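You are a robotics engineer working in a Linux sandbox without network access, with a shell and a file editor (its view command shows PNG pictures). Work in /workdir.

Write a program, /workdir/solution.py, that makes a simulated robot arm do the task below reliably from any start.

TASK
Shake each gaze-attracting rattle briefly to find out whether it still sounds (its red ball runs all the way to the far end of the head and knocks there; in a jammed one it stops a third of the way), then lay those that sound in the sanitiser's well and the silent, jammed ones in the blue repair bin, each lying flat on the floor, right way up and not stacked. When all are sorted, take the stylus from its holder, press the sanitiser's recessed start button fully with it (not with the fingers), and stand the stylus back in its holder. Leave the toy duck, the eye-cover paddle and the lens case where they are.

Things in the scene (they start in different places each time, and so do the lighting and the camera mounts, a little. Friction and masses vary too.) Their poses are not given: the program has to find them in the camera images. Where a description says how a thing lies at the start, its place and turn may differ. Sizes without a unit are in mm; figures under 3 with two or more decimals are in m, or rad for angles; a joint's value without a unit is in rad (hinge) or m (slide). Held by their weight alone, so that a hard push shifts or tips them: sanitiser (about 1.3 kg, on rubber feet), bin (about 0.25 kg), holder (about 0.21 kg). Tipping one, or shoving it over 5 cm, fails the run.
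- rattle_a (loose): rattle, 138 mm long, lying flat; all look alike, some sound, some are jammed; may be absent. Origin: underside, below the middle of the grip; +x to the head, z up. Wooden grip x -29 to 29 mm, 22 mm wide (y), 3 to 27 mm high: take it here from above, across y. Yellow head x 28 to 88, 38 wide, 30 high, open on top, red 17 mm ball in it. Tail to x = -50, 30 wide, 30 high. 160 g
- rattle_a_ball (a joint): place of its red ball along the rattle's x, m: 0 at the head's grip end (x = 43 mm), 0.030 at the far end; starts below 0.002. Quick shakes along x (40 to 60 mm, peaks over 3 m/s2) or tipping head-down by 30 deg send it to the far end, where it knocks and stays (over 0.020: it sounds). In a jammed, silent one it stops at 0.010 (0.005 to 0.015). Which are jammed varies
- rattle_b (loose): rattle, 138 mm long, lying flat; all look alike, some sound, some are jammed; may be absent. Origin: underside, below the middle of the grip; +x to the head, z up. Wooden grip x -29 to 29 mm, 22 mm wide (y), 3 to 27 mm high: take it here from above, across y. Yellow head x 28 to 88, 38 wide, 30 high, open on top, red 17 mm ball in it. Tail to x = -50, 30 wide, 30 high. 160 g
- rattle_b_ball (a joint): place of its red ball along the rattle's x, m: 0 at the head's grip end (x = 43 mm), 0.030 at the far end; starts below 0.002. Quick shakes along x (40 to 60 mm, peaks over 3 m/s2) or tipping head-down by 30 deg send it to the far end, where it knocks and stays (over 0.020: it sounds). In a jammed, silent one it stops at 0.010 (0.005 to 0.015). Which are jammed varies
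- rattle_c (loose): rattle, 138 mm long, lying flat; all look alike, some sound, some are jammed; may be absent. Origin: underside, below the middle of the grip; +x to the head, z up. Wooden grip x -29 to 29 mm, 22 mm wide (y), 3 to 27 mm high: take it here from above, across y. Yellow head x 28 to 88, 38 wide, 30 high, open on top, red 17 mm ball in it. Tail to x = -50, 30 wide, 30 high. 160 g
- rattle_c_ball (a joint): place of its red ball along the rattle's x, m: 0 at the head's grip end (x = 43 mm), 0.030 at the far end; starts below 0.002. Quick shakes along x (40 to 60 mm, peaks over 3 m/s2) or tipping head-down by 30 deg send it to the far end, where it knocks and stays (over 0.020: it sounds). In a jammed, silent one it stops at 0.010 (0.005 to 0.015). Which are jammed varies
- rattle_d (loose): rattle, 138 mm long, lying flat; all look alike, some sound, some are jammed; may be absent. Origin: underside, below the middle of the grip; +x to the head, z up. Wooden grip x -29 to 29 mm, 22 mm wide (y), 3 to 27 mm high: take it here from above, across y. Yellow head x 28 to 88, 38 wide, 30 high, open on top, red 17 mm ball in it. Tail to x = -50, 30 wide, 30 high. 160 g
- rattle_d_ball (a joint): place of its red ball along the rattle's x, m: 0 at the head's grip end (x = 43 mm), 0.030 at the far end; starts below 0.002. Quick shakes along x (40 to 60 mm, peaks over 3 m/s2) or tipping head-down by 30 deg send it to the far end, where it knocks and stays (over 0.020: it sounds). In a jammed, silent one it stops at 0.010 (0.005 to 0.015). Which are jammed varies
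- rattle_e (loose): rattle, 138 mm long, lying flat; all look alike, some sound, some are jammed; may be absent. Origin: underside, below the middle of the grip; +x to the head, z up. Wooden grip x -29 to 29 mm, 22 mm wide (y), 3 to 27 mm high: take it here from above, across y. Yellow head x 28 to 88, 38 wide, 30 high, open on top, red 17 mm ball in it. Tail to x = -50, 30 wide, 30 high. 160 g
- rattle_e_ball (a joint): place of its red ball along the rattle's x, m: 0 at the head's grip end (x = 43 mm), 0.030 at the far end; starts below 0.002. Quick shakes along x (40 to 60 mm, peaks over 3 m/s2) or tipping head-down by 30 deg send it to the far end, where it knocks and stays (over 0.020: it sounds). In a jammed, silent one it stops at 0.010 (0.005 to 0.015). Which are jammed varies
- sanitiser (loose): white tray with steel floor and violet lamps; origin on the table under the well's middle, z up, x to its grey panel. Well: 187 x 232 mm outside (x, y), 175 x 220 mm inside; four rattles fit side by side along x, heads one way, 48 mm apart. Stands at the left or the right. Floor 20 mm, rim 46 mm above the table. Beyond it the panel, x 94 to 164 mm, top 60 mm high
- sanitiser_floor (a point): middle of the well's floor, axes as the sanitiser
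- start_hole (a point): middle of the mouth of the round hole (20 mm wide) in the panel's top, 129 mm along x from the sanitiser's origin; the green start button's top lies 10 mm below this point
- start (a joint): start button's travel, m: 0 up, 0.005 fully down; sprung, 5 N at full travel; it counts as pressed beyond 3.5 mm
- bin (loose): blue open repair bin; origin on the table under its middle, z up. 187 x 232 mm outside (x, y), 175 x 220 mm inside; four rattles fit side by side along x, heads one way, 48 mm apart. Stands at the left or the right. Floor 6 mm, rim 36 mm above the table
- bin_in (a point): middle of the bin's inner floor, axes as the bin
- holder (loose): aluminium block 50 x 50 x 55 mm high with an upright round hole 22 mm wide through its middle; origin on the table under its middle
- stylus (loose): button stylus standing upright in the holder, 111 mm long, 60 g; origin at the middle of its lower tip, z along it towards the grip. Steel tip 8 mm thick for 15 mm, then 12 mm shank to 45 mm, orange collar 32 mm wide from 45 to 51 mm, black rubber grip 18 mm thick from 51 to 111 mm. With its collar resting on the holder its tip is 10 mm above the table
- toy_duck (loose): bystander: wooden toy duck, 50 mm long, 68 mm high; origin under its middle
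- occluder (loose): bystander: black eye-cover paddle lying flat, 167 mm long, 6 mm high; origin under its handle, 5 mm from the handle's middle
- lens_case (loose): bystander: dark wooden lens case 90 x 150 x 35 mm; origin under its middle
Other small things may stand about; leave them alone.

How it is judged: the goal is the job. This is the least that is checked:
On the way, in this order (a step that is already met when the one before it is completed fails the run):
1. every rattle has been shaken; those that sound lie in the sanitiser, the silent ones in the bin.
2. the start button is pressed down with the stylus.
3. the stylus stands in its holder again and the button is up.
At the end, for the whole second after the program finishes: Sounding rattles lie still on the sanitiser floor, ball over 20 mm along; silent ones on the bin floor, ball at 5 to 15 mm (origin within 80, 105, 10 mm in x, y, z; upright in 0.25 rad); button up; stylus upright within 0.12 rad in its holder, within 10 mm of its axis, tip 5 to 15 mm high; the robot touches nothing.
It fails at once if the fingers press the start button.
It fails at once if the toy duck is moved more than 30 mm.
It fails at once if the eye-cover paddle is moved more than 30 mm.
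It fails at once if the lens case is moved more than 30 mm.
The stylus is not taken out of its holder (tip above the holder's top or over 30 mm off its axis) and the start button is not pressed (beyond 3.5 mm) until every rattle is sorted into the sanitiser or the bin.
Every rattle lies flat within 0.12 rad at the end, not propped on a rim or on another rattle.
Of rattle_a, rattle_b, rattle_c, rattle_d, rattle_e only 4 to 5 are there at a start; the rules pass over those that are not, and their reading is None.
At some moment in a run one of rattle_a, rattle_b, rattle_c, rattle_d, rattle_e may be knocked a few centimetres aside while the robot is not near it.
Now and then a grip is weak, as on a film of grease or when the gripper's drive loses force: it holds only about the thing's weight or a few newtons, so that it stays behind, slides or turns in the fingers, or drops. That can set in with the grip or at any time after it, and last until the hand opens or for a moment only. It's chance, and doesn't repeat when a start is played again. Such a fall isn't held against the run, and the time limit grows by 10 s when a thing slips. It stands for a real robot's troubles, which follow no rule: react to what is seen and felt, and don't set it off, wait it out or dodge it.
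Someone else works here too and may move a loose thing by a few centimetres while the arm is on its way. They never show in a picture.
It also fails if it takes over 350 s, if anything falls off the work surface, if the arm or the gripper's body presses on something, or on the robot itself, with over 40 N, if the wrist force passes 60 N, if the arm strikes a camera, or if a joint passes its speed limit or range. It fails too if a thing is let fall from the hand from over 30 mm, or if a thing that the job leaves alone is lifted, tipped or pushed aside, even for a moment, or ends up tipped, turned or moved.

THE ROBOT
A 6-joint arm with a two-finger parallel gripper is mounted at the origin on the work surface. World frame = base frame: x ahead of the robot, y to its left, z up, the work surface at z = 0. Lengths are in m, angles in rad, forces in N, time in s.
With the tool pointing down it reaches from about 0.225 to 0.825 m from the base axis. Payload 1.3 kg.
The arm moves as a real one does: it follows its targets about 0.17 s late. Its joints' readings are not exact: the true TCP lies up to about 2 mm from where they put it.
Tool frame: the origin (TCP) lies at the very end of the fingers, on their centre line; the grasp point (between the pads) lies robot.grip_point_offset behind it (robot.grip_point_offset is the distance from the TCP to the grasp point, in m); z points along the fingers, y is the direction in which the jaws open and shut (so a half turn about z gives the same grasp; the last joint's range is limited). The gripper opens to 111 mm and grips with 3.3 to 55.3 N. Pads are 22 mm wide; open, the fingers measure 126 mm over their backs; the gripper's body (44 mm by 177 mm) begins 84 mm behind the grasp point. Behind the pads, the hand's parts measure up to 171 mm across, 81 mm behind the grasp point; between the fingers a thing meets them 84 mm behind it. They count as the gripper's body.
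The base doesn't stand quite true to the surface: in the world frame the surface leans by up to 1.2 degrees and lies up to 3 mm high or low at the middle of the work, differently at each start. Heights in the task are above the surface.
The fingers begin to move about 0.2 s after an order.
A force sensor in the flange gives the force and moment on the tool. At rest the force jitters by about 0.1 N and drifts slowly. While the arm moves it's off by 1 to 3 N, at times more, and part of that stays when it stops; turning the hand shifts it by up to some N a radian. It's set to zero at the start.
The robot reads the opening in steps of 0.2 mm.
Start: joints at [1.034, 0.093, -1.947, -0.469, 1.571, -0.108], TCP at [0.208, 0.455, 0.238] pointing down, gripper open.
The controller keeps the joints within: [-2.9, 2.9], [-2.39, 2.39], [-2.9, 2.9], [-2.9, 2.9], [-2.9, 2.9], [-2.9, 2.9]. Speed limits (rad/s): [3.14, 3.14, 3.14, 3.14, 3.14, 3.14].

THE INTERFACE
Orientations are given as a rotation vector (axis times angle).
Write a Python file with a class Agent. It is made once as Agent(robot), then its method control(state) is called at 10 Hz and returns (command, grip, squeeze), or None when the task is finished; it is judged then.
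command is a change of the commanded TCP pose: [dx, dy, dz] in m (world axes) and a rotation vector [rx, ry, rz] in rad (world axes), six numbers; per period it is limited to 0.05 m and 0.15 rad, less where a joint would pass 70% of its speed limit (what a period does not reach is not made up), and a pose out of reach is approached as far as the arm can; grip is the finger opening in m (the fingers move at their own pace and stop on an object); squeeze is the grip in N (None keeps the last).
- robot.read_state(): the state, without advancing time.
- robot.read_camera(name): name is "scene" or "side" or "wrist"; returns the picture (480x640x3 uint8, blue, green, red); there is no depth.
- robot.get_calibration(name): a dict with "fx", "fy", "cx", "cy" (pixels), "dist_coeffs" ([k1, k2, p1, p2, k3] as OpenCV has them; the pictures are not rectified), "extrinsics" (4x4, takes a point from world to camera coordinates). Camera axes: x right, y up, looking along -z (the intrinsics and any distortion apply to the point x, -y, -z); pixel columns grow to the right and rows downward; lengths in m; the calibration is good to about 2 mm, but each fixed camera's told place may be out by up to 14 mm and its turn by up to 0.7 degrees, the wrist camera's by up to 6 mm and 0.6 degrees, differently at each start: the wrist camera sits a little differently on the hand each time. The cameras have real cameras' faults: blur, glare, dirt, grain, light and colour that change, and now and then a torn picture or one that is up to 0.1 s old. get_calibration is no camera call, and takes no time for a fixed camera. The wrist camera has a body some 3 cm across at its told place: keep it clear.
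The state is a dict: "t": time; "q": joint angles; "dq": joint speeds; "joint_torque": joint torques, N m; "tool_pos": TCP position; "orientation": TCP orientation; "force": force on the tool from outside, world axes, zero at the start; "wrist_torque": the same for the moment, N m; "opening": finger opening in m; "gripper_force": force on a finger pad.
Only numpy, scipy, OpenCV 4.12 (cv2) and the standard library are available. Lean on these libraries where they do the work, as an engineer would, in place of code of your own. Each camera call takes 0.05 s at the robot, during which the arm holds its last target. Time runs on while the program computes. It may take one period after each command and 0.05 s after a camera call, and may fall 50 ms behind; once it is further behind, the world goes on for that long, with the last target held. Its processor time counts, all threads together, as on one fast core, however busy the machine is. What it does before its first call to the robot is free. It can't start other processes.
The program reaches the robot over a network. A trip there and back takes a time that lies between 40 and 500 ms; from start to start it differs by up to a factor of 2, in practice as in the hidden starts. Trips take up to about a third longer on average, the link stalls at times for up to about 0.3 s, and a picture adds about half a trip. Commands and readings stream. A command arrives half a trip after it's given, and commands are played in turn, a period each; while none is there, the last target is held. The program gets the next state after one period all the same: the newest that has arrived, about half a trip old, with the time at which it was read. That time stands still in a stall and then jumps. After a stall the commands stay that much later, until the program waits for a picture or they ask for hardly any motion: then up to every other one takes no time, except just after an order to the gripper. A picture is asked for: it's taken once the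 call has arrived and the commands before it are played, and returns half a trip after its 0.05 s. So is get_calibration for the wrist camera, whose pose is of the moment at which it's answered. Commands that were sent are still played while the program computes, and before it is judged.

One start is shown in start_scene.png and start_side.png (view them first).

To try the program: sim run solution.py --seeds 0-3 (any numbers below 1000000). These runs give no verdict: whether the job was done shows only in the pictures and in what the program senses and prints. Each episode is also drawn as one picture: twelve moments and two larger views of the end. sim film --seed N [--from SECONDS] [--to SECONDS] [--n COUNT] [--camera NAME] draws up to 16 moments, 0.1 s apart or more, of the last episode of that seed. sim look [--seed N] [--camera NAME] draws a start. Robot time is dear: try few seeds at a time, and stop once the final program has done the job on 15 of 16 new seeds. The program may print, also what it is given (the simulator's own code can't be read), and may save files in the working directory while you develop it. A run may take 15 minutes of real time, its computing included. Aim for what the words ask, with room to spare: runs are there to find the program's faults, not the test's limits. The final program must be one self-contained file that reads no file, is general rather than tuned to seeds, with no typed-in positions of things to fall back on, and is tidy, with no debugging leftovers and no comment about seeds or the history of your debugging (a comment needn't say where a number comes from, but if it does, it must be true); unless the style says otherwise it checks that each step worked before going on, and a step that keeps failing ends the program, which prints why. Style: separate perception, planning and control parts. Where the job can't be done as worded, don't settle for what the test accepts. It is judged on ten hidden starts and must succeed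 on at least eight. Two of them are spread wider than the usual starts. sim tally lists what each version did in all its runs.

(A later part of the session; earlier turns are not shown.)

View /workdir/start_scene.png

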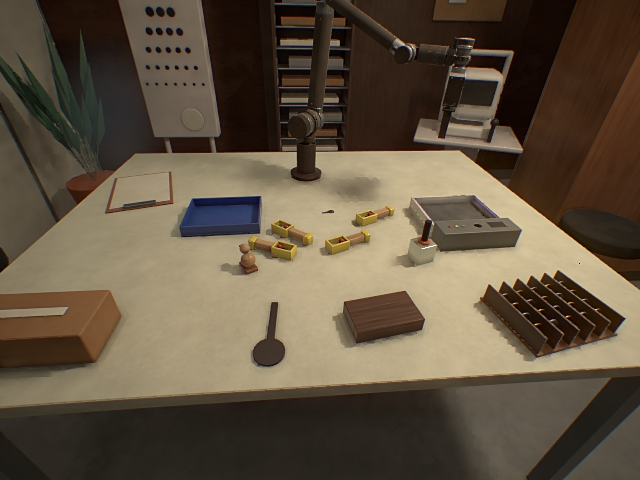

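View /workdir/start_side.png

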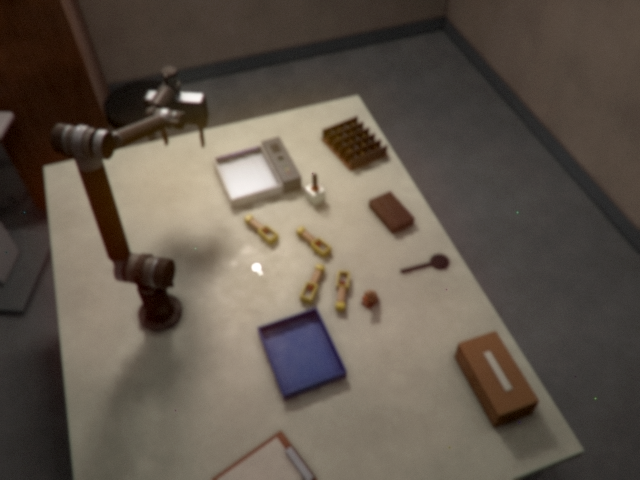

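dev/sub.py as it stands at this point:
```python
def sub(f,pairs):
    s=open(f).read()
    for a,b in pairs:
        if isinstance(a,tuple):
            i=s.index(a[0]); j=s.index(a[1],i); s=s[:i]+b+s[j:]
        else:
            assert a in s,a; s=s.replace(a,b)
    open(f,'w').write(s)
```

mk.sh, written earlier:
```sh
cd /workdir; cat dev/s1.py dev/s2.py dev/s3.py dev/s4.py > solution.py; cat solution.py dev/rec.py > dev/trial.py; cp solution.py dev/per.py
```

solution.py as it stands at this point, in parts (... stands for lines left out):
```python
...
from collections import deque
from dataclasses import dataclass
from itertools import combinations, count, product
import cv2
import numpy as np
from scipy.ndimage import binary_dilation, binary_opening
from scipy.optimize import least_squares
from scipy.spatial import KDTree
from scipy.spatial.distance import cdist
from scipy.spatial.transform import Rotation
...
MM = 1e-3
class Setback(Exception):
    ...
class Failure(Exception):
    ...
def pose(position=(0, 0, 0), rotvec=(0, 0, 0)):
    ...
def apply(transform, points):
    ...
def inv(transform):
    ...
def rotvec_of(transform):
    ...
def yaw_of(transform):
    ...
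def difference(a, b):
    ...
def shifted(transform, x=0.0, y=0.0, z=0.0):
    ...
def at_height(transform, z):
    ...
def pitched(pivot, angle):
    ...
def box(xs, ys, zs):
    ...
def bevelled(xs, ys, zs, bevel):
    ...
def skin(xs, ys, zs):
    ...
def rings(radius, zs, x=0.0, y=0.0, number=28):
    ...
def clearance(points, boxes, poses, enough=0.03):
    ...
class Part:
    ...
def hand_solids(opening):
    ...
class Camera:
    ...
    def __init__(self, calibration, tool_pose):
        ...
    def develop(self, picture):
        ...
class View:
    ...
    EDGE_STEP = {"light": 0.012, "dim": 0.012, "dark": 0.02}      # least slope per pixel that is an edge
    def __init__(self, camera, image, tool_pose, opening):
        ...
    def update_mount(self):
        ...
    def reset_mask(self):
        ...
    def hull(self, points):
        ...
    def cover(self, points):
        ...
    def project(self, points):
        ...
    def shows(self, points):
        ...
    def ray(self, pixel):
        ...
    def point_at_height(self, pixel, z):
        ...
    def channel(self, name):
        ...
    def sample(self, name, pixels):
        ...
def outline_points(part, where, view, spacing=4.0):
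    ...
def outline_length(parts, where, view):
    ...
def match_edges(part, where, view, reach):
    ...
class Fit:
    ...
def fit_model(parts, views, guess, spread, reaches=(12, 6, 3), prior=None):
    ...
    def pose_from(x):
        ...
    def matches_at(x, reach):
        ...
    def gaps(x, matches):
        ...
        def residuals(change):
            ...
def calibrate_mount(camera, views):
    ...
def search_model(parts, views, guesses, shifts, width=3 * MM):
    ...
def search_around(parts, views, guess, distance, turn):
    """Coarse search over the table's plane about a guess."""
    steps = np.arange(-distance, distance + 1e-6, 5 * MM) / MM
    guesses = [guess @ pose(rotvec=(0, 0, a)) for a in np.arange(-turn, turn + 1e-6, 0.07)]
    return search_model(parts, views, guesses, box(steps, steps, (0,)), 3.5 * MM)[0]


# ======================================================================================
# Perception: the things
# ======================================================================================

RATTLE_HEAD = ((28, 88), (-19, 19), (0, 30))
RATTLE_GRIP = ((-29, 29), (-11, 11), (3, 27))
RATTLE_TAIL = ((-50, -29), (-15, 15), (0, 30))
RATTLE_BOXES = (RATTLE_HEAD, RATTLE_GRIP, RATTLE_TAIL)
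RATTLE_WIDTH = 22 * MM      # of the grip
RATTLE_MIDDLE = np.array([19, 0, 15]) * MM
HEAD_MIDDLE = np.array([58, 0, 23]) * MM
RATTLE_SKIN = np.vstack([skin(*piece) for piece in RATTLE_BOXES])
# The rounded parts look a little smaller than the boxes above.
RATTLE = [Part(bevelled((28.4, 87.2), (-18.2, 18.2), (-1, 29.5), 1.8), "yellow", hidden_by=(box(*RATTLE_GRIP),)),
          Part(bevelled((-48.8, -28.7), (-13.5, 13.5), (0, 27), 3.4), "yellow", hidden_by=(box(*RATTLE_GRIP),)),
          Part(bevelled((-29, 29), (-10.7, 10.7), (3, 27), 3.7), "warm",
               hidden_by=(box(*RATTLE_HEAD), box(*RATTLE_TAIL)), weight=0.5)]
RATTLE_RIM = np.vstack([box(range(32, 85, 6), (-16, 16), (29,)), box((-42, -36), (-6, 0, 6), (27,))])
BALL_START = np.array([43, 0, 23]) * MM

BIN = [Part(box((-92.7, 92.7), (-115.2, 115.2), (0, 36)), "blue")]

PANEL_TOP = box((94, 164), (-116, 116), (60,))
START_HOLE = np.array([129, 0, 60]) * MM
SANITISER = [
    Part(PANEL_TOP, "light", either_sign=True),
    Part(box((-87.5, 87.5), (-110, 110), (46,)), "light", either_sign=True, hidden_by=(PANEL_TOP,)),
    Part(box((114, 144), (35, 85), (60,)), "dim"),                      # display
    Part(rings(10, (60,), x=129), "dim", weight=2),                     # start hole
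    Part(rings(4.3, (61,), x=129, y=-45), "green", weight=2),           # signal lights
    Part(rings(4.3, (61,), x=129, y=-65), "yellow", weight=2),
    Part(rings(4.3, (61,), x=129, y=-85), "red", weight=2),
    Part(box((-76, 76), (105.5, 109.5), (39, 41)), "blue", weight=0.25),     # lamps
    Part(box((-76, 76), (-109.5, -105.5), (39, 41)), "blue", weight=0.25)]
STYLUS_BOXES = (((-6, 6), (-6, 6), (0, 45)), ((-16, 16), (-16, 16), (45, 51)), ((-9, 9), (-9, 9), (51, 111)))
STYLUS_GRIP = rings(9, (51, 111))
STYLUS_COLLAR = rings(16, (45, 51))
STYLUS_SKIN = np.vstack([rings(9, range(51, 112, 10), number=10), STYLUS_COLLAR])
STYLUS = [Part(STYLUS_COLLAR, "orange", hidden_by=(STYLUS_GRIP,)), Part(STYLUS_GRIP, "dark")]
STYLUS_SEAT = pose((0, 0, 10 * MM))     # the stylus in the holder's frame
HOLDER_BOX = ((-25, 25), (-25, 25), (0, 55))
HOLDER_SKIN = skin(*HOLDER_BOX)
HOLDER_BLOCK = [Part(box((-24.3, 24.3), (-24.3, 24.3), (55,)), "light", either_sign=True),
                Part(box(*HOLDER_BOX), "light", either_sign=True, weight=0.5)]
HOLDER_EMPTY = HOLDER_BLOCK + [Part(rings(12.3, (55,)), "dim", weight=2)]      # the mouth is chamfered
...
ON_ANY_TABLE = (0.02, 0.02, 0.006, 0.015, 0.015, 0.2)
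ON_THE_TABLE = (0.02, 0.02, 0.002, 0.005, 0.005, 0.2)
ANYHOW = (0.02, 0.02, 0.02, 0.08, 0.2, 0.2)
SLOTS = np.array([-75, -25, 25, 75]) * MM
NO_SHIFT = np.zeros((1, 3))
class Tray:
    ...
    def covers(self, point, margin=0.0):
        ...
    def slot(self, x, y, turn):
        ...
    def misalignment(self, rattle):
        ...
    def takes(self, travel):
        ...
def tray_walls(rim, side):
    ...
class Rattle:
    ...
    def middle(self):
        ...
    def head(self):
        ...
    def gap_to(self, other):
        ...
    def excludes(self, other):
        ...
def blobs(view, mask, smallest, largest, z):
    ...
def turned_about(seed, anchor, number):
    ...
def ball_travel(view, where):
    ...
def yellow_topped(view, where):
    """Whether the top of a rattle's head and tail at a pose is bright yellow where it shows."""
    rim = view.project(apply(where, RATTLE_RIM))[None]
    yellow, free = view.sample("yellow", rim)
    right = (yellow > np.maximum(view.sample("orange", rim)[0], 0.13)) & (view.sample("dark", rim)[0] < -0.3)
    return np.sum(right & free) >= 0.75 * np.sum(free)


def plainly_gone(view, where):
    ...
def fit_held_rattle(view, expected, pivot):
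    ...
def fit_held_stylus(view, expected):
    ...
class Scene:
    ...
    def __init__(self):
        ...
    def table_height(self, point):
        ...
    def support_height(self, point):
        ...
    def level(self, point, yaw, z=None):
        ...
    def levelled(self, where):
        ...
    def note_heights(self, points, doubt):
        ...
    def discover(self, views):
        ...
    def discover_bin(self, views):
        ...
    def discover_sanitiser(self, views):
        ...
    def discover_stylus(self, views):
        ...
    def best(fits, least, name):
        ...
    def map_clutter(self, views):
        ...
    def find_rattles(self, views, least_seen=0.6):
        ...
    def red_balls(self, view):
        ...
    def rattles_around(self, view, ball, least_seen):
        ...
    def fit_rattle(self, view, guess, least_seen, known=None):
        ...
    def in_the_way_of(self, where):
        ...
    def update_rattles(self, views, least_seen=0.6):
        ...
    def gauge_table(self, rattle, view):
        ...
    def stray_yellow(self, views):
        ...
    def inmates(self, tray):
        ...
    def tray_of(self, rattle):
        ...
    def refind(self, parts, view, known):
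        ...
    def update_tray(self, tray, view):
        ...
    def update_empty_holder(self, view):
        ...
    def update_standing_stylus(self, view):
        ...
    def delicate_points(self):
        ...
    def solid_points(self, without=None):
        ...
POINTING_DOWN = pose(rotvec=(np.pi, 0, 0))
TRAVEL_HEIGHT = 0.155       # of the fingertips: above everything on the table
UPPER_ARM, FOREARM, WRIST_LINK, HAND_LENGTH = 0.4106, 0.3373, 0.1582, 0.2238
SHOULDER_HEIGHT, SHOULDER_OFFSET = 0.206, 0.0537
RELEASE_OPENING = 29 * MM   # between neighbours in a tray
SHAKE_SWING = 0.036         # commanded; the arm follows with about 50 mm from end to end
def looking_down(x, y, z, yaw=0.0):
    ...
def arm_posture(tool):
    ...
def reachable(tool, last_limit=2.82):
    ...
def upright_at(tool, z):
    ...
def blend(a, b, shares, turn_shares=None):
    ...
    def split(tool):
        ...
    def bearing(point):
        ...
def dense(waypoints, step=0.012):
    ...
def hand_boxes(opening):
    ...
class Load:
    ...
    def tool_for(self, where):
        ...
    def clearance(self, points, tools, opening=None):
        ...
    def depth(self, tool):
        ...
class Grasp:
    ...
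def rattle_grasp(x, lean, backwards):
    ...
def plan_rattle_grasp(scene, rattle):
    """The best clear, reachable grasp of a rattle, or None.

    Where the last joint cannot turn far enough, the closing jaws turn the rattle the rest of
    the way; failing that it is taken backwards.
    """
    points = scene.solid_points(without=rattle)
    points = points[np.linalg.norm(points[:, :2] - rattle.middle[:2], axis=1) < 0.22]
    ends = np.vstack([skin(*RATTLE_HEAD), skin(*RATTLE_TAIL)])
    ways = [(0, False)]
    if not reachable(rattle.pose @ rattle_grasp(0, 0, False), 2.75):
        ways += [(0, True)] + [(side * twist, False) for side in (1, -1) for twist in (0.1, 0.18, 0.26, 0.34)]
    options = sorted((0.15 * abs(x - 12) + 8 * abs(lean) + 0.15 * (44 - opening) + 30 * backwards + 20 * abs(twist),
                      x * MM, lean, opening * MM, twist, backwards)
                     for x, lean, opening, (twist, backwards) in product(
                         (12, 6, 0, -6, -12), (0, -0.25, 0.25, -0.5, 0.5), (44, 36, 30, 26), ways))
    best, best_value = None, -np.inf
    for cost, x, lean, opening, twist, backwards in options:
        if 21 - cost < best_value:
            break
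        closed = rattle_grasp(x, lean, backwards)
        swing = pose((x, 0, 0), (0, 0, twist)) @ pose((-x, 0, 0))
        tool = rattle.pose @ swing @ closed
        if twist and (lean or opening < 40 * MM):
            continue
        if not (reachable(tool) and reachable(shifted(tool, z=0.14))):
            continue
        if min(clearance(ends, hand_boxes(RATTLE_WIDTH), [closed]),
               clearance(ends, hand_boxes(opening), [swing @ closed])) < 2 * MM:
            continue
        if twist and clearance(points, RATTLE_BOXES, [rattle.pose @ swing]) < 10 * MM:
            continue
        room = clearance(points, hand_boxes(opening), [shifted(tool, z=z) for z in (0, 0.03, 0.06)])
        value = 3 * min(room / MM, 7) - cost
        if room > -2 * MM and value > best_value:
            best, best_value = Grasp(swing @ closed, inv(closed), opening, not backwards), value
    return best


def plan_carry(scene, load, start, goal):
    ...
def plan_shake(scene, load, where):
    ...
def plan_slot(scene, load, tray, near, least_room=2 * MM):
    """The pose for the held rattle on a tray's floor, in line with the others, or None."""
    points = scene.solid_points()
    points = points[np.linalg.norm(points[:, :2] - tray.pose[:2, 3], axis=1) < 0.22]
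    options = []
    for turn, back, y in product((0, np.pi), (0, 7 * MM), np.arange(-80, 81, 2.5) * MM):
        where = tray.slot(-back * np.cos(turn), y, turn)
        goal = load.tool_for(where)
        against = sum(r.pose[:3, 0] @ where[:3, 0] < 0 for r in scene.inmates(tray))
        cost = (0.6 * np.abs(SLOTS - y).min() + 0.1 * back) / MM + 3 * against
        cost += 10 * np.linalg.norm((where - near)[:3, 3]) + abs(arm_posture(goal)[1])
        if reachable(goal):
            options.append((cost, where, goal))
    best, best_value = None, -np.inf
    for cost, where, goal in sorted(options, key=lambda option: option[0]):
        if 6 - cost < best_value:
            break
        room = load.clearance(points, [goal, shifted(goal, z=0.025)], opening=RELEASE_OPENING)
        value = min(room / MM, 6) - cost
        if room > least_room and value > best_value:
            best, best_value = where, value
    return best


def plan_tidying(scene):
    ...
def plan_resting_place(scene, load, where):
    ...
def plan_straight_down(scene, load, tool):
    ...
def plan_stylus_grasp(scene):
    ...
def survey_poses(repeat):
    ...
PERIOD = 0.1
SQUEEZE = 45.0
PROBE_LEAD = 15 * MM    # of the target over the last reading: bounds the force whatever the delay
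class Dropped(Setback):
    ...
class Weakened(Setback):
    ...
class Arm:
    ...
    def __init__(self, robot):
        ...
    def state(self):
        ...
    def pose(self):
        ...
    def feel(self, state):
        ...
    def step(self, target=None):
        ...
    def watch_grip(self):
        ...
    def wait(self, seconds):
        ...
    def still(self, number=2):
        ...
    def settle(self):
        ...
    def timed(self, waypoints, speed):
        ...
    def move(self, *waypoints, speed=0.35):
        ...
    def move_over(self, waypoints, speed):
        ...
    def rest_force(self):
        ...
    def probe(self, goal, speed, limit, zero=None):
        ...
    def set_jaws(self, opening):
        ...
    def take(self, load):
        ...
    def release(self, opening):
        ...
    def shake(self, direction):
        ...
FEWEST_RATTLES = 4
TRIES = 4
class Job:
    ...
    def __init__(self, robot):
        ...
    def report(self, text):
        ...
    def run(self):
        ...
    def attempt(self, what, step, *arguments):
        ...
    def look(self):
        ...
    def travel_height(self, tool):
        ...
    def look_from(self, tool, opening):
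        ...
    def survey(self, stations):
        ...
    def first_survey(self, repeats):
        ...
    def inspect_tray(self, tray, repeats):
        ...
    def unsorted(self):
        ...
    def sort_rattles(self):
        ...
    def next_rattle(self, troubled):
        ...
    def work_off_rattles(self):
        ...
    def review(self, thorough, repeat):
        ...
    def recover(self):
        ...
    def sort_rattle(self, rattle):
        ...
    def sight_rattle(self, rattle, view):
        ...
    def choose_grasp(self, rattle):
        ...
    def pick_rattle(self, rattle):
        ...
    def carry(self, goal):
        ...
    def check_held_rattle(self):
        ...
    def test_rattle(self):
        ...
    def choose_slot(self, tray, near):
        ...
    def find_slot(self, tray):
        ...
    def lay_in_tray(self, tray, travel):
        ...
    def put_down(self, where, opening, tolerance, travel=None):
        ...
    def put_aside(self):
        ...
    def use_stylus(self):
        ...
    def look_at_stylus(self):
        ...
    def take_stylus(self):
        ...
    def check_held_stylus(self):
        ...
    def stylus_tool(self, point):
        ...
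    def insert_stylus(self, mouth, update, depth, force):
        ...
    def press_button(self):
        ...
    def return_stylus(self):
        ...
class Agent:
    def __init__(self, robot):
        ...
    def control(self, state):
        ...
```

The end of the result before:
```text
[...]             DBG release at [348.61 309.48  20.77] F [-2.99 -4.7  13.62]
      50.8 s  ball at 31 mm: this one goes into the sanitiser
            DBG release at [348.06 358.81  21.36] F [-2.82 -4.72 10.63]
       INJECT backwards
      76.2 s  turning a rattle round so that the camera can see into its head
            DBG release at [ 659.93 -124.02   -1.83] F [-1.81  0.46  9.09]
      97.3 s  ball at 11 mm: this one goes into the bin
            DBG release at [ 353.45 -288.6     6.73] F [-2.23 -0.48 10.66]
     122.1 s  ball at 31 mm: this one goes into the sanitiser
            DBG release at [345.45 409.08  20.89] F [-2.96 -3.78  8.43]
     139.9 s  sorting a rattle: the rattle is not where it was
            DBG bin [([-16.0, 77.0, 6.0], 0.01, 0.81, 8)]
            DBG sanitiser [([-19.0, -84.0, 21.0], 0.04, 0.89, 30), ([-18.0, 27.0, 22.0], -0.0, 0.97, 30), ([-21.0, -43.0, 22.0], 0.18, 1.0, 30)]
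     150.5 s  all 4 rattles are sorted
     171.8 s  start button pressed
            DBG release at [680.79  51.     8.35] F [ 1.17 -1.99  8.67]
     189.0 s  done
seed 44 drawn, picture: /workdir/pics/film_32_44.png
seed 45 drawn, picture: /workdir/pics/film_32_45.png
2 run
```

```bash
cd /workdir; awk 'length>110{print FILENAME":"FNR": "$0}' dev/s[1-4].py; python3 - <<'E'
import ast,re
src=open('/workdir/solution.py').read(); t=ast.parse(src)
names=set()
for n in ast.walk(t):
    if isinstance(n,(ast.FunctionDef,ast.ClassDef)): names.add(n.name)
    if isinstance(n,ast.Name) and isinstance(n.ctx,ast.Store): names.add(n.id)
    if isinstance(n,ast.alias): names.add(n.asname or n.name)
print([n for n in names if len(re.findall(r'\b'+n+r'\b',src))<2])
for f in ast.walk(t):
    if isinstance(f,ast.FunctionDef):
        st={n.id for n in ast.walk(f) if isinstance(n,ast.Name) and isinstance(n.ctx,ast.Store)}|{a.arg for a in f.args.args}; ld={n.id for n in ast.walk(f) if isinstance(n,ast.Name) and isinstance(n.ctx,ast.Load)}
        if st-ld-{'_','self'}: print(f.name,st-ld-{'_','self'})
E
grep -n -i 'seed\|DBG' solution.py; cat dev/s4.py
```

```text
dev/s2.py:14: RATTLE = [Part(bevelled((28.4, 87.2), (-18.2, 18.2), (-1, 29.5), 1.8), "yellow", hidden_by=(box(*RATTLE_GRIP),)),
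dev/s2.py:15:           Part(bevelled((-48.8, -28.7), (-13.5, 13.5), (0, 27), 3.4), "yellow", hidden_by=(box(*RATTLE_GRIP),)),
dev/s2.py:273:         guesses = [self.stylus @ inv(STYLUS_SEAT) @ pose(rotvec=(0, 0, a)) for a in np.arange(-0.8, 0.8, 0.08)]
dev/s2.py:400:             mask = (view.channel("yellow") > 0.3) & (view.channel("orange") < 0.2) & (view.channel("dark") < -0.4)
dev/s2.py:435:             self.note_heights([fit_model(tray.parts, [view], fit.pose, ON_ANY_TABLE, (6, 3)).pose[:3, 3]], 2 * MM)
dev/s3.py:129:     options = sorted((0.15 * abs(x - 12) + 8 * abs(lean) + 0.15 * (44 - opening) + 30 * backwards + 20 * abs(twist),
dev/s3.py:409:             if arrived or (np.ptp(recent) < 0.5 * MM and self.state["gripper_force"] > 0.2 and opening < recent[-1]):
dev/s4.py:180:                 if np.linalg.norm(r.middle - rattle.middle) < 0.07 and (was_sorted or scene.tray_of(r) is None)]
['control', 'Agent']
544:def turned_about(seed, anchor, number):
545:    """Level poses, all round, that put a thing's anchor point on a seed point."""
546:    return [pose(seed, (0, 0, a)) @ pose(-anchor) for a in np.arange(number) * 2 * np.pi / number]
660:                seed = pose(view.point_at_height(pixel, self.bin.rim) * (1, 1, 0))
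661:                fits.append(fit_model(BIN, views, search_around(BIN, [view], seed, 0.06, 1.6), ON_ANY_TABLE))
669:                seed = view.point_at_height(pixel, button[2])
670:                guesses.append(search_model(SANITISER, [view], turned_about(seed, button, 90), NO_SHIFT))
680:                seed = pose(view.point_at_height(pixel, 60 * MM) - (0, 0, 50 * MM))
681:                guesses.append(search_model(STYLUS, [view], [seed], box(*[range(-12, 13, 2)] * 2, (0,))))
# ======================================================================================
# The job
# ======================================================================================

FEWEST_RATTLES = 4
TRIES = 4


class Job:
    """The steps of the task, as generators of commands."""

    def __init__(self, robot):
        self.robot = robot
        self.arm = Arm(robot)
        self.scene = Scene()
        self.camera = None
        self.stylus_as_seen = None      # its fitted pose in the tool frame when last checked
        self.tidyings = 0
        self.pressed = False

    def report(self, text):
        print(f"{self.arm.state['t']:6.1f} s  {text}")

    def run(self):
        yield from self.attempt("surveying the table", self.first_survey, count())
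        yield from self.sort_rattles()
        yield from self.attempt("using the stylus", self.use_stylus)
        yield from self.arm.move(shifted(self.arm.target, z=0.05))
        yield from self.arm.settle()
        self.report("done")

    def attempt(self, what, step, *arguments):
        """Run a step, again after a setback; one that keeps failing ends the job."""
        for _ in range(TRIES):
            try:
                return (yield from step(*arguments))
            except Setback as setback:
                reason = setback
                self.report(f"{what}: {reason}")
        raise Failure(f"{what} failed {TRIES} times, lastly because {reason}")

    # ---- looking ----

    def look(self):
        """A view from the wrist camera with the arm at rest."""
        arm = self.arm
        for _ in range(3):
            yield from arm.settle()
            if self.camera is None:
                self.camera = Camera(self.robot.get_calibration("wrist"), arm.pose)
            before, opening = arm.pose, arm.state["opening"]
            picture = self.robot.read_camera("wrist")
            arm.feel(self.robot.read_state())
            if difference(before, arm.pose)[0] < MM and abs(arm.state["opening"] - opening) < 2 * MM:
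                break
        return View(self.camera, self.camera.develop(picture), arm.pose, arm.state["opening"])

    def travel_height(self, tool):
        return self.scene.table_height(tool[:3, 3]) + TRAVEL_HEIGHT

    def look_from(self, tool, opening):
        """Go over the top of everything to a pose, with empty hand, and look."""
        arm = self.arm
        if arm.target[2, 3] < self.travel_height(arm.target) - 0.01:
            yield from arm.move(at_height(arm.target, self.travel_height(arm.target)), speed=0.25)
        arm.grip = opening
        yield from arm.move(tool, speed=0.38)
        return (yield from self.look())

    def survey(self, stations):
        views = []
        for station in stations:
            views.append((yield from self.look_from(station, 0.111)))
        return views

    def first_survey(self, repeats):
        views = yield from self.survey(survey_poses(next(repeats)))
        if calibrate_mount(self.camera, views).quality <= 0.7:
            raise Setback("the fingers are not seen clearly")
        self.scene.discover(views)
        self.report(f"found {len(self.scene.rattles)} rattles")

    def inspect_tray(self, tray, repeats):
        """Look into a tray, from another spot each time, and note how it and its rattles lie."""
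        x, y, z = apply(tray.pose, (-0.01, (0.01, -0.02, 0.04)[next(repeats) % 3], 0.2))
        view = yield from self.look_from(looking_down(x, y, z, yaw_of(tray.pose)), 0.111)
        if not self.scene.update_tray(tray, view):
            raise Setback("it is not seen clearly")
        self.scene.update_rattles([view])

    # ---- rattles ----

    def unsorted(self):
        return [rattle for rattle in self.scene.rattles if self.scene.tray_of(rattle) is None]

    def sort_rattles(self):
        """Deal with the rattles one by one until a fresh look shows all of them sorted."""
        expected = max(len(self.scene.rattles), FEWEST_RATTLES)
        for round_number in range(TRIES):
            yield from self.work_off_rattles()
            thorough = round_number > 0 or len(self.scene.rattles) != expected
            strays = yield from self.review(thorough, round_number)
            seen = len(self.scene.rattles)
            enough = expected if round_number < 2 else FEWEST_RATTLES
            if seen >= enough and not self.unsorted() and not strays:
                self.report(f"all {seen} rattles are sorted")
                return
            self.report(f"{seen} rattles in sight, {len(self.unsorted())} unsorted, "
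                        f"{len(strays)} unexplained yellow patches")
        raise Failure("not all rattles could be found lying right way up")

    def next_rattle(self, troubled):
        """One that takes up too much room in a tray, else the nearest that gave no trouble."""
        askew = plan_tidying(self.scene) if self.tidyings < TRIES else None
        if askew is not None:
            self.tidyings += 1
            self.report("laying a rattle straight to make room for another")
            return askew
        here = self.arm.target[:3, 3]
        return min(self.unsorted(), key=lambda r: np.linalg.norm(r.middle - here) + sum(
            np.linalg.norm(r.middle - place) < 0.03 for place in troubled[1:]))

    def work_off_rattles(self):
        troubled = []       # places of the setbacks since the last success
        while self.unsorted():
            rattle = self.next_rattle(troubled)
            try:
                yield from self.sort_rattle(rattle)
                troubled = []
            except Setback as setback:
                self.report(f"sorting a rattle: {setback}")
                troubled.append(rattle.middle)
                yield from self.attempt("recovering", self.recover)
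                if len(troubled) > TRIES + 1:
                    raise Failure(f"sorting keeps failing, lastly because {setback}") from None

    def review(self, thorough, repeat):
        """Look afresh into both trays and over the table; return places of unexplained yellow."""
        scene = self.scene
        near, far = sorted(scene.trays, key=lambda tray: difference(tray.pose, self.arm.target)[0])
        yield from self.attempt(f"checking the {near.name}", self.inspect_tray, near, count(repeat))
        views = yield from self.survey([s for s in survey_poses(repeat) if thorough or abs(s[1, 3]) < 0.1])
        on_table = [r for r in scene.find_rattles(views) if not any(t.covers(r.middle) for t in scene.trays)]
        scene.rattles = scene.inmates(near) + scene.inmates(far) + on_table
        yield from self.attempt(f"checking the {far.name}", self.inspect_tray, far, count(repeat))
        return scene.stray_yellow(views)

    def recover(self):
        """After a setback: put down what is still held, and look at what lies below."""
        arm, scene = self.arm, self.scene
        if arm.load is not None:
            below = plan_straight_down(scene, arm.load, arm.target)
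            if below is None:
                yield from self.put_aside()
            else:
                yield from self.put_down(below, RELEASE_OPENING, 28 * MM)
        yield from arm.set_jaws(max(arm.grip, 30 * MM))
        view = yield from self.look_from(upright_at(arm.pose, self.travel_height(arm.pose) + 0.03), 0.111)
        scene.update_rattles([view])

    def sort_rattle(self, rattle):
        arm, scene = self.arm, self.scene
        grasp = yield from self.pick_rattle(rattle)
        lay = arm.pose @ arm.load.in_hand
        if not grasp.head_in_view:
            self.report("turning a rattle round so that the camera can see into its head")
            yield from self.put_aside()
            return
        yield from self.carry(plan_shake(scene, arm.load, lay))
        travel = yield from self.test_rattle()
        tray = next(tray for tray in scene.trays if tray.takes(travel))
        self.report(f"ball at {travel / MM:.0f} mm: this one goes into the {tray.name}")
        yield from self.lay_in_tray(tray, travel)

    def sight_rattle(self, rattle, view):
        """The rattle as it lies now, which may be a few centimetres from where it lay."""
        scene = self.scene
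        was_sorted = scene.tray_of(rattle) is not None
        near = [r for r in scene.update_rattles([view])
                if np.linalg.norm(r.middle - rattle.middle) < 0.07 and (was_sorted or scene.tray_of(r) is None)]
        if not near:
            if rattle in scene.rattles:
                scene.rattles.remove(rattle)
            raise Setback("the rattle is not where it was")
        return min(near, key=lambda r: np.linalg.norm(r.middle - rattle.middle))

    def choose_grasp(self, rattle):
        grasp = plan_rattle_grasp(self.scene, rattle)
        if grasp is None:
            raise Setback("there is no clear way to grasp the rattle")
        return grasp, rattle.pose @ grasp.on_thing

    def pick_rattle(self, rattle):
        """Look from above, look again from close by, then grasp."""
        arm = self.arm
        tool = rattle.pose @ rattle_grasp(0, 0, False)
        view = yield from self.look_from(upright_at(tool, self.travel_height(tool)), 0.08)
        rattle = self.sight_rattle(rattle, view)
        for _ in range(TRIES):
            grasp, tool = self.choose_grasp(rattle)
            over = at_height(tool, max(self.travel_height(tool), arm.target[2, 3]))
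            hover = shifted(tool, z=0.05)
            if not grasp.head_in_view:
                hover = over
            arm.grip = grasp.opening
            if arm.target[2, 3] < over[2, 3] - 0.01:
                yield from arm.move(at_height(arm.target, over[2, 3]))
            yield from arm.move(over, hover, speed=0.25)
            if not grasp.head_in_view:
                yield from arm.settle()
                break
            view = yield from self.look()
            planned, rattle = rattle, self.sight_rattle(rattle, view)
            self.scene.gauge_table(rattle, view)
            distance, angle = difference(planned.pose, rattle.pose)
            if distance < 6 * MM and angle < 0.08:
                tool = rattle.pose @ grasp.on_thing
                break
        else:
            raise Setback("the rattle does not keep still")
        zero = arm.rest_force()
        yield from arm.move(shifted(tool, z=0.04), speed=0.09 if grasp.head_in_view else 0.2)
        if (yield from arm.probe(tool, 0.05, 6.0, zero)) and arm.pose[2, 3] > tool[2, 3] + 5 * MM:
            yield from arm.move(shifted(arm.target, z=0.03))
            raise Setback("the fingers met something on the way down")
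        shortfall = (inv(arm.pose) @ tool)[:3, 3] * (1, 0, 1)
        yield from arm.take(Load(RATTLE_BOXES, RATTLE_WIDTH, pose(shortfall) @ grasp.in_hand))
        self.scene.rattles.remove(rattle)
        return grasp

    def carry(self, goal):
        yield from self.arm.move_over(plan_carry(self.scene, self.arm.load, self.arm.target, goal), 0.22)

    def check_held_rattle(self):
        """Look at the rattle in the hand. Return the view, its ball's travel, and whether it slipped."""
        load = self.arm.load
        pivot = inv(load.in_hand)[:3, 3] + (0, 0, 10 * MM)
        for _ in range(2):
            view = yield from self.look()
            for other in self.scene.rattles:    # no outline shows against another rattle
                view.cover(apply(other.pose, box(*RATTLE_HEAD)))
            fit, slipped = fit_held_rattle(view, view.tool @ load.in_hand, pivot)
            view.reset_mask()
            if fit.quality > 0.45:
                break
        if slipped:
            self.report("the rattle has shifted in the fingers")
            load.in_hand = inv(view.tool) @ fit.pose
        travel = ball_travel(view, fit.pose)
        for piece in RATTLE_BOXES:
            view.cover(apply(fit.pose, box(*piece)))
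        return view, travel, slipped

    def test_rattle(self):
        """Shake the rattle and return its ball's travel; a short one must repeat to count."""
        arm, scene = self.arm, self.scene
        travel = None
        for _ in range(TRIES):
            yield from arm.shake((arm.target @ arm.load.in_hand)[:3, 0])
            previous = travel
            _, travel, slipped = yield from self.check_held_rattle()
            if slipped:
                raise Setback("it has slipped in the fingers")
            if scene.sanitiser.takes(travel) or (scene.bin.takes(travel) and scene.bin.takes(previous)):
                return travel
        raise Setback("the ball's place is not clear")

    def choose_slot(self, tray, near):
        where = plan_slot(self.scene, self.arm.load, tray, near)
        if where is None:
            raise Setback(f"there is no room in the {tray.name} as it is")
        return where

    def find_slot(self, tray):
        """Look into the tray from beside the slot, which the load would hide, then from over it."""
        arm, scene = self.arm, self.scene
        where = self.choose_slot(tray, arm.target)
        aside, extra_height = 0.085, 0.0
        for _ in range(TRIES + 2):
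            inward = -np.sign(apply(inv(tray.pose), where[:3, 3])[1]) * tray.pose[:3, 1]
            offset = aside * inward + (0, 0, tray.rim - tray.floor + 0.018 + extra_height)
            yield from self.carry(shifted(arm.load.tool_for(where), *offset))
            view, _, _ = yield from self.check_held_rattle()
            if not scene.update_tray(tray, view):
                aside, extra_height = 0.075, extra_height + 0.03
                continue
            scene.update_rattles([view], least_seen=0.3)
            planned, where = where, self.choose_slot(tray, where)
            if not aside and difference(planned, where)[0] < 8 * MM:
                return where
            aside = 0.0
        arm.load.blocked = True
        raise Setback(f"the {tray.name} is not seen clearly")

    def lay_in_tray(self, tray, travel):
        arm, scene = self.arm, self.scene
        where = yield from self.find_slot(tray)
        laid = yield from self.put_down(where, RELEASE_OPENING, 16 * MM, travel)
        view = yield from self.look_from(at_height(arm.target, self.travel_height(arm.target)), 0.08)
        found = scene.update_rattles([view])
        if not any(scene.tray_of(r) is tray and np.linalg.norm(r.middle - laid.middle) < 0.02 for r in found):
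            raise Setback(f"the rattle is not seen lying flat in the {tray.name}")

    def put_down(self, where, opening, tolerance, travel=None):
        """Lower the rattle until it is felt to rest at the pose, let go, and note it there."""
        arm = self.arm
        tool = arm.load.tool_for(where)
        yield from arm.move(at_height(tool, arm.target[2, 3]), speed=0.09)
        yield from arm.settle()
        zero = arm.rest_force()
        nearly = at_height(tool, min(tool[2, 3] + 6 * MM, arm.target[2, 3]))
        if not (yield from arm.probe(nearly, 0.04, 5.0, zero)):
            yield from arm.probe(shifted(tool, z=-8 * MM), 0.015, 3.0, zero)
        if arm.pose[2, 3] > tool[2, 3] + tolerance:
            arm.load.blocked = True
            yield from arm.move(shifted(arm.target, z=0.02), speed=0.1)
            raise Setback("it met something on the way down")
        yield from arm.step(shifted(arm.target, z=MM))
        yield from arm.release(opening)
        self.scene.rattles.append(Rattle(where, travel, True, 0.0))
        return self.scene.rattles[-1]

    def put_aside(self):
        """Lay the held rattle on a free part of the table, to be taken afresh."""
        arm, scene = self.arm, self.scene
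        where = plan_resting_place(scene, arm.load, arm.target @ arm.load.in_hand)
        yield from self.carry(shifted(arm.load.tool_for(where), z=0.02))
        yield from self.put_down(where, 40 * MM, 28 * MM)

    # ---- stylus ----

    def use_stylus(self):
        if self.arm.load is None:
            yield from self.arm.set_jaws(44 * MM)
            yield from self.take_stylus()
        if not self.pressed:
            yield from self.press_button()
        yield from self.return_stylus()

    def look_at_stylus(self):
        scene = self.scene
        tool = looking_down(*scene.holder[:2, 3], self.travel_height(scene.holder))
        scene.update_standing_stylus((yield from self.look_from(shifted(tool, x=-0.01), 0.08)))

    def take_stylus(self):
        arm, scene = self.arm, self.scene
        yield from self.look_at_stylus()
        grasp = plan_stylus_grasp(scene)
        tool = scene.level(scene.stylus[:3, 3], 0, scene.stylus[2, 3]) @ grasp.on_thing
        arm.grip = grasp.opening
        yield from arm.move(at_height(tool, arm.target[2, 3]))
        yield from arm.settle()
        if (yield from arm.probe(tool, 0.04, 6.0)) and arm.pose[2, 3] > tool[2, 3] + 5 * MM:
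            yield from arm.move(shifted(arm.target, z=0.03))
            raise Setback("the fingers met something on the way down")
        yield from arm.take(Load(STYLUS_BOXES, 18 * MM, grasp.in_hand))
        try:
            view = yield from self.look()
            self.stylus_as_seen = inv(view.tool) @ fit_held_stylus(view, view.tool @ grasp.in_hand).pose
            yield from arm.move(tool @ pose((0, 0, -0.07)), speed=0.06)
            yield from self.check_held_stylus()
        except Weakened:
            yield from arm.probe(tool, 0.08, 4.0)
            yield from arm.release(44 * MM)
            raise
        arm.load.watched = False    # away from the holder there is nowhere to stand it
        scene.stylus = None

    def check_held_stylus(self):
        """Note whether the stylus has slid since it was taken; return the view."""
        load = self.arm.load
        view = yield from self.look()
        fit = fit_held_stylus(view, view.tool @ self.stylus_as_seen)
        slide = (inv(view.tool @ self.stylus_as_seen) @ fit.pose)[2, 3]
        if fit.quality > 0.6 and abs(slide) > 4 * MM:
            self.report(f"the stylus has slid {abs(slide) / MM:.0f} mm in the fingers")
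            load.in_hand = load.in_hand @ pose((0, 0, slide))
            self.stylus_as_seen = inv(view.tool) @ fit.pose
        for solid in (STYLUS_COLLAR, STYLUS_GRIP, rings(6, (0, 45))):
            view.cover(apply(view.tool @ load.in_hand, solid))
        return view

    def stylus_tool(self, point):
        """The tool pose that stands the held stylus upright with its tip at a point."""
        arm = self.arm
        return arm.load.tool_for(self.scene.level(point, yaw_of(arm.target @ arm.load.in_hand), point[2]))

    def insert_stylus(self, mouth, update, depth, force):
        """Look at a hole from just beside it, then lower the tip into it until it is stopped."""
        arm = self.arm
        height = 0.025
        for _ in range(TRIES):
            aim = mouth()
            yield from self.carry(self.stylus_tool(aim + (0, 0, height)) @ pose((-0.04, 0, 0)))
            if not update((yield from self.check_held_stylus())):
                height += 0.02
            elif np.linalg.norm(mouth() - aim) < 8 * MM:
                break
        for nudge in (0, 6 * MM, -6 * MM, 12 * MM, -12 * MM):   # the jaws fix it less well along x
            above = self.stylus_tool(mouth() + (0, 0, 0.014)) @ pose((nudge, 0, 0))
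            yield from arm.move(above, speed=0.08)
            yield from arm.settle()
            zero = arm.rest_force()
            stopped = yield from arm.probe(shifted(above, z=-depth), 0.025, force + 2, zero)
            if not stopped:
                stopped = yield from arm.probe(shifted(above, z=-0.028 - depth), 0.011, force, zero)
            reached = mouth()[2] - (arm.pose @ arm.load.in_hand)[2, 3]
            if stopped and reached > depth - 6 * MM:
                return
            yield from arm.move(above, speed=0.05)
        raise Setback(f"the tip stopped {reached / MM:.0f} mm down the hole")

    def press_button(self):
        arm, scene = self.arm, self.scene
        yield from self.insert_stylus(lambda: apply(scene.sanitiser.pose, START_HOLE),
                                      lambda view: scene.update_tray(scene.sanitiser, view), 15 * MM, 7.5)
        self.pressed = True
        self.report("start button pressed")
        yield from arm.move(shifted(arm.target, z=0.04), speed=0.04)

    def return_stylus(self):
        arm, scene = self.arm, self.scene
        yield from self.insert_stylus(lambda: apply(scene.holder, (0, 0, 55 * MM)),
                                      scene.update_empty_holder, 45 * MM, 3.0)
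        yield from arm.step(shifted(arm.target, z=1.5 * MM))
        yield from arm.wait(0.3)
        yield from arm.release(44 * MM)
        yield from self.look_at_stylus()


class Agent:
    def __init__(self, robot):
        self.job = Job(robot)
        self.commands = self.job.run()

    def control(self, state):
        self.job.arm.feel(state)
        try:
            return next(self.commands, None)
        except Failure as failure:
            self.job.report(f"giving up: {failure}")
            return None
```

```bash
cd /workdir; cat > dev/e6.py <<'E'
import sys,re; sys.path.insert(0,'dev')
from sub import sub
s=open('dev/s2.py').read(); s=s.replace('on a seed point','on a spot'); s=re.sub(r'\bseed\b','spot',s); open('dev/s2.py','w').write(s)
sub('dev/s2.py',[
(("RATTLE = [Part(","RATTLE_RIM"),'''RATTLE = [
    Part(bevelled((28.4, 87.2), (-18.2, 18.2), (-1, 29.5), 1.8), "yellow", hidden_by=(box(*RATTLE_GRIP),)),
    Part(bevelled((-48.8, -28.7), (-13.5, 13.5), (0, 27), 3.4), "yellow", hidden_by=(box(*RATTLE_GRIP),)),
    Part(bevelled((-29, 29), (-10.7, 10.7), (3, 27), 3.7), "warm",
         hidden_by=(box(*RATTLE_HEAD), box(*RATTLE_TAIL)), weight=0.5)]
'''),
("        guesses = [self.stylus @ inv(STYLUS_SEAT) @ pose(rotvec=(0, 0, a)) for a","        foot = self.stylus @ inv(STYLUS_SEAT)\n        guesses = [foot @ pose(rotvec=(0, 0, a)) for a"),
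('''            mask = (view.channel("yellow") > 0.3) & (view.channel("orange") < 0.2) & (view.channel("dark") < -0.4)
''','''            mask = (view.channel("yellow") > 0.3) & (view.channel("orange") < 0.2)
            mask &= view.channel("dark") < -0.4
'''),
("            self.note_heights([fit_model(tray.parts, [view], fit.pose, ON_ANY_TABLE, (6, 3)).pose[:3, 3]], 2 * MM)\n",
 "            foot = fit_model(tray.parts, [view], fit.pose, ON_ANY_TABLE, (6, 3)).pose[:3, 3]\n            self.note_heights([foot], 2 * MM)\n"),
])
sub('dev/s3.py',[
(("    options = sorted((0.15 * abs(x - 12)","    best, best_value = None, -np.inf\n    for cost, x, lean"),'''    options = sorted(
        (0.15 * abs(x - 12) + 8 * abs(lean) + 0.15 * (44 - opening) + 30 * backwards + 20 * abs(twist),
         x * MM, lean, opening * MM, twist, backwards)
        for x, lean, opening, (twist, backwards) in product(
            (12, 6, 0, -6, -12), (0, -0.25, 0.25, -0.5, 0.5), (44, 36, 30, 26), ways))
'''),
('''            if arrived or (np.ptp(recent) < 0.5 * MM and self.state["gripper_force"] > 0.2 and opening < recent[-1]):
''','''            pressing = opening < recent[-1] and self.state["gripper_force"] > 0.2
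            if arrived or (pressing and np.ptp(recent) < 0.5 * MM):
'''),
])
sub('dev/s4.py',[
("FEWEST_RATTLES = 4","FEWEST_RATTLES, MOST_RATTLES = 4, 5"),
('''            enough = expected if round_number < 2 else FEWEST_RATTLES
            if seen >= enough and not self.unsorted() and not strays:
''','''            # One doubt alone, a miscount or a yellow thing, is dropped after repeated looks.
            doubts = (seen < expected) + (len(strays) > 0 and seen < MOST_RATTLES)
            if seen >= FEWEST_RATTLES and not self.unsorted() and doubts <= round_number // 2:
'''),
("        yield from arm.set_jaws(max(arm.grip, 30 * MM))\n",'''        if arm.grip < RELEASE_OPENING:
            yield from arm.set_jaws(max(arm.state["opening"] + 7 * MM, RELEASE_OPENING))
'''),
('''        near = [r for r in scene.update_rattles([view])
                if np.linalg.norm(r.middle - rattle.middle) < 0.07 and (was_sorted or scene.tray_of(r) is None)]
''','''        near = [r for r in scene.update_rattles([view]) if np.linalg.norm(r.middle - rattle.middle) < 0.07
                and (was_sorted or scene.tray_of(r) is None)]
'''),
])
E
python3 dev/e6.py; sh dev/mk.sh; awk 'length>110' solution.py; python3 -c "import solution"; md5sum solution.py; sim run solution.py --seeds 100-103 > f1.txt; cut -c1-220 f1.txt
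```

```text
ab868f239c2579353fcf091fc85cfdb3  solution.py
seed 100: ran (196.36 s, 10.62 s of it while the program computed)
  peaks (forces smoothed over 0.04 s; joint_speed as a share of its limit): {'wrist_N': 16.72, 'joint_speed': 0.42}; upsets: ['rattle_e knocked at 8.7 s']
  printed:
      12.9 s  found 5 rattles
      31.0 s  ball at 11 mm: this one goes into the bin
      59.4 s  ball at 12 mm: this one goes into the bin
      84.2 s  ball at 30 mm: this one goes into the sanitiser
     110.5 s  ball at 11 mm: this one goes into the bin
     136.3 s  ball at 30 mm: this one goes into the sanitiser
     161.1 s  all 5 rattles are sorted
     180.1 s  start button pressed
     194.9 s  done
seed 101: ran (170.32 s, 9.83 s of it while the program computed)
  peaks (forces smoothed over 0.04 s; joint_speed as a share of its limit): {'wrist_N': 17.73, 'joint_speed': 0.43}; upsets: ['rattle_a knocked at 40.3 s']
  printed:
      12.3 s  found 4 rattles
      27.5 s  ball at 30 mm: this one goes into the sanitiser
      50.9 s  ball at 31 mm: this one goes into the sanitiser
      82.7 s  ball at 10 mm: this one goes into the bin
     108.3 s  ball at 11 mm: this one goes into the bin
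     129.7 s  all 4 rattles are sorted
     139.3 s  using the stylus: the grip has weakened to 8 N
     155.3 s  start button pressed
     168.9 s  done
seed 102: ran (230.72 s, 11.88 s of it while the program computed)
  peaks (forces smoothed over 0.04 s; joint_speed as a share of its limit): {'wrist_N': 32.14, 'joint_speed': 0.58}; upsets: ['rattle_c knocked at 11.5 s', 'rattle_a was moved 26 mm at 19.0 s']
  printed:
      14.2 s  found 5 rattles
      28.8 s  ball at 30 mm: this one goes into the sanitiser
      51.5 s  ball at 30 mm: this one goes into the sanitiser
      79.7 s  ball at 10 mm: this one goes into the bin
     107.7 s  ball at 10 mm: this one goes into the bin
     113.8 s  the rattle has shifted in the fingers
     117.5 s  sorting a rattle: it met something on the way down
     141.5 s  ball at 11 mm: this one goes into the bin
     172.6 s  ball at 10 mm: this one goes into the bin
     195.6 s  all 5 rattles are sorted
     214.5 s  start button pressed
     229.3 s  done
seed 103: ran (169.42 s, 9.68 s of it while the program computed)
  peaks (forces smoothed over 0.04 s; joint_speed as a share of its limit): {'wrist_N': 22.84, 'joint_speed': 0.44}; upsets: ['rattle_a was moved 18 mm at 18.8 s', 'rattle_d knocked at 30.6 s']
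  printed:
      12.7 s  found 4 rattles
      27.8 s  ball at 11 mm: this one goes into the bin
      53.4 s  ball at 31 mm: this one goes into the sanitiser
      79.3 s  ball at 30 mm: this one goes into the sanitiser
     107.9 s  ball at 30 mm: this one goes into the sanitiser
     131.6 s  all 4 rattles are sorted
     141.4 s  the stylus has slid 5 mm in the fingers
     150.9 s  start button pressed
     168.0 s  done
seed 100 drawn, picture: /workdir/pics/film_36_100.png
seed 101 drawn, picture: /workdir/pics/film_36_101.png
seed 102 drawn, picture: /workdir/pics/film_36_102.png
seed 103 drawn, picture: /workdir/pics/film_36_103.png
4 run
```

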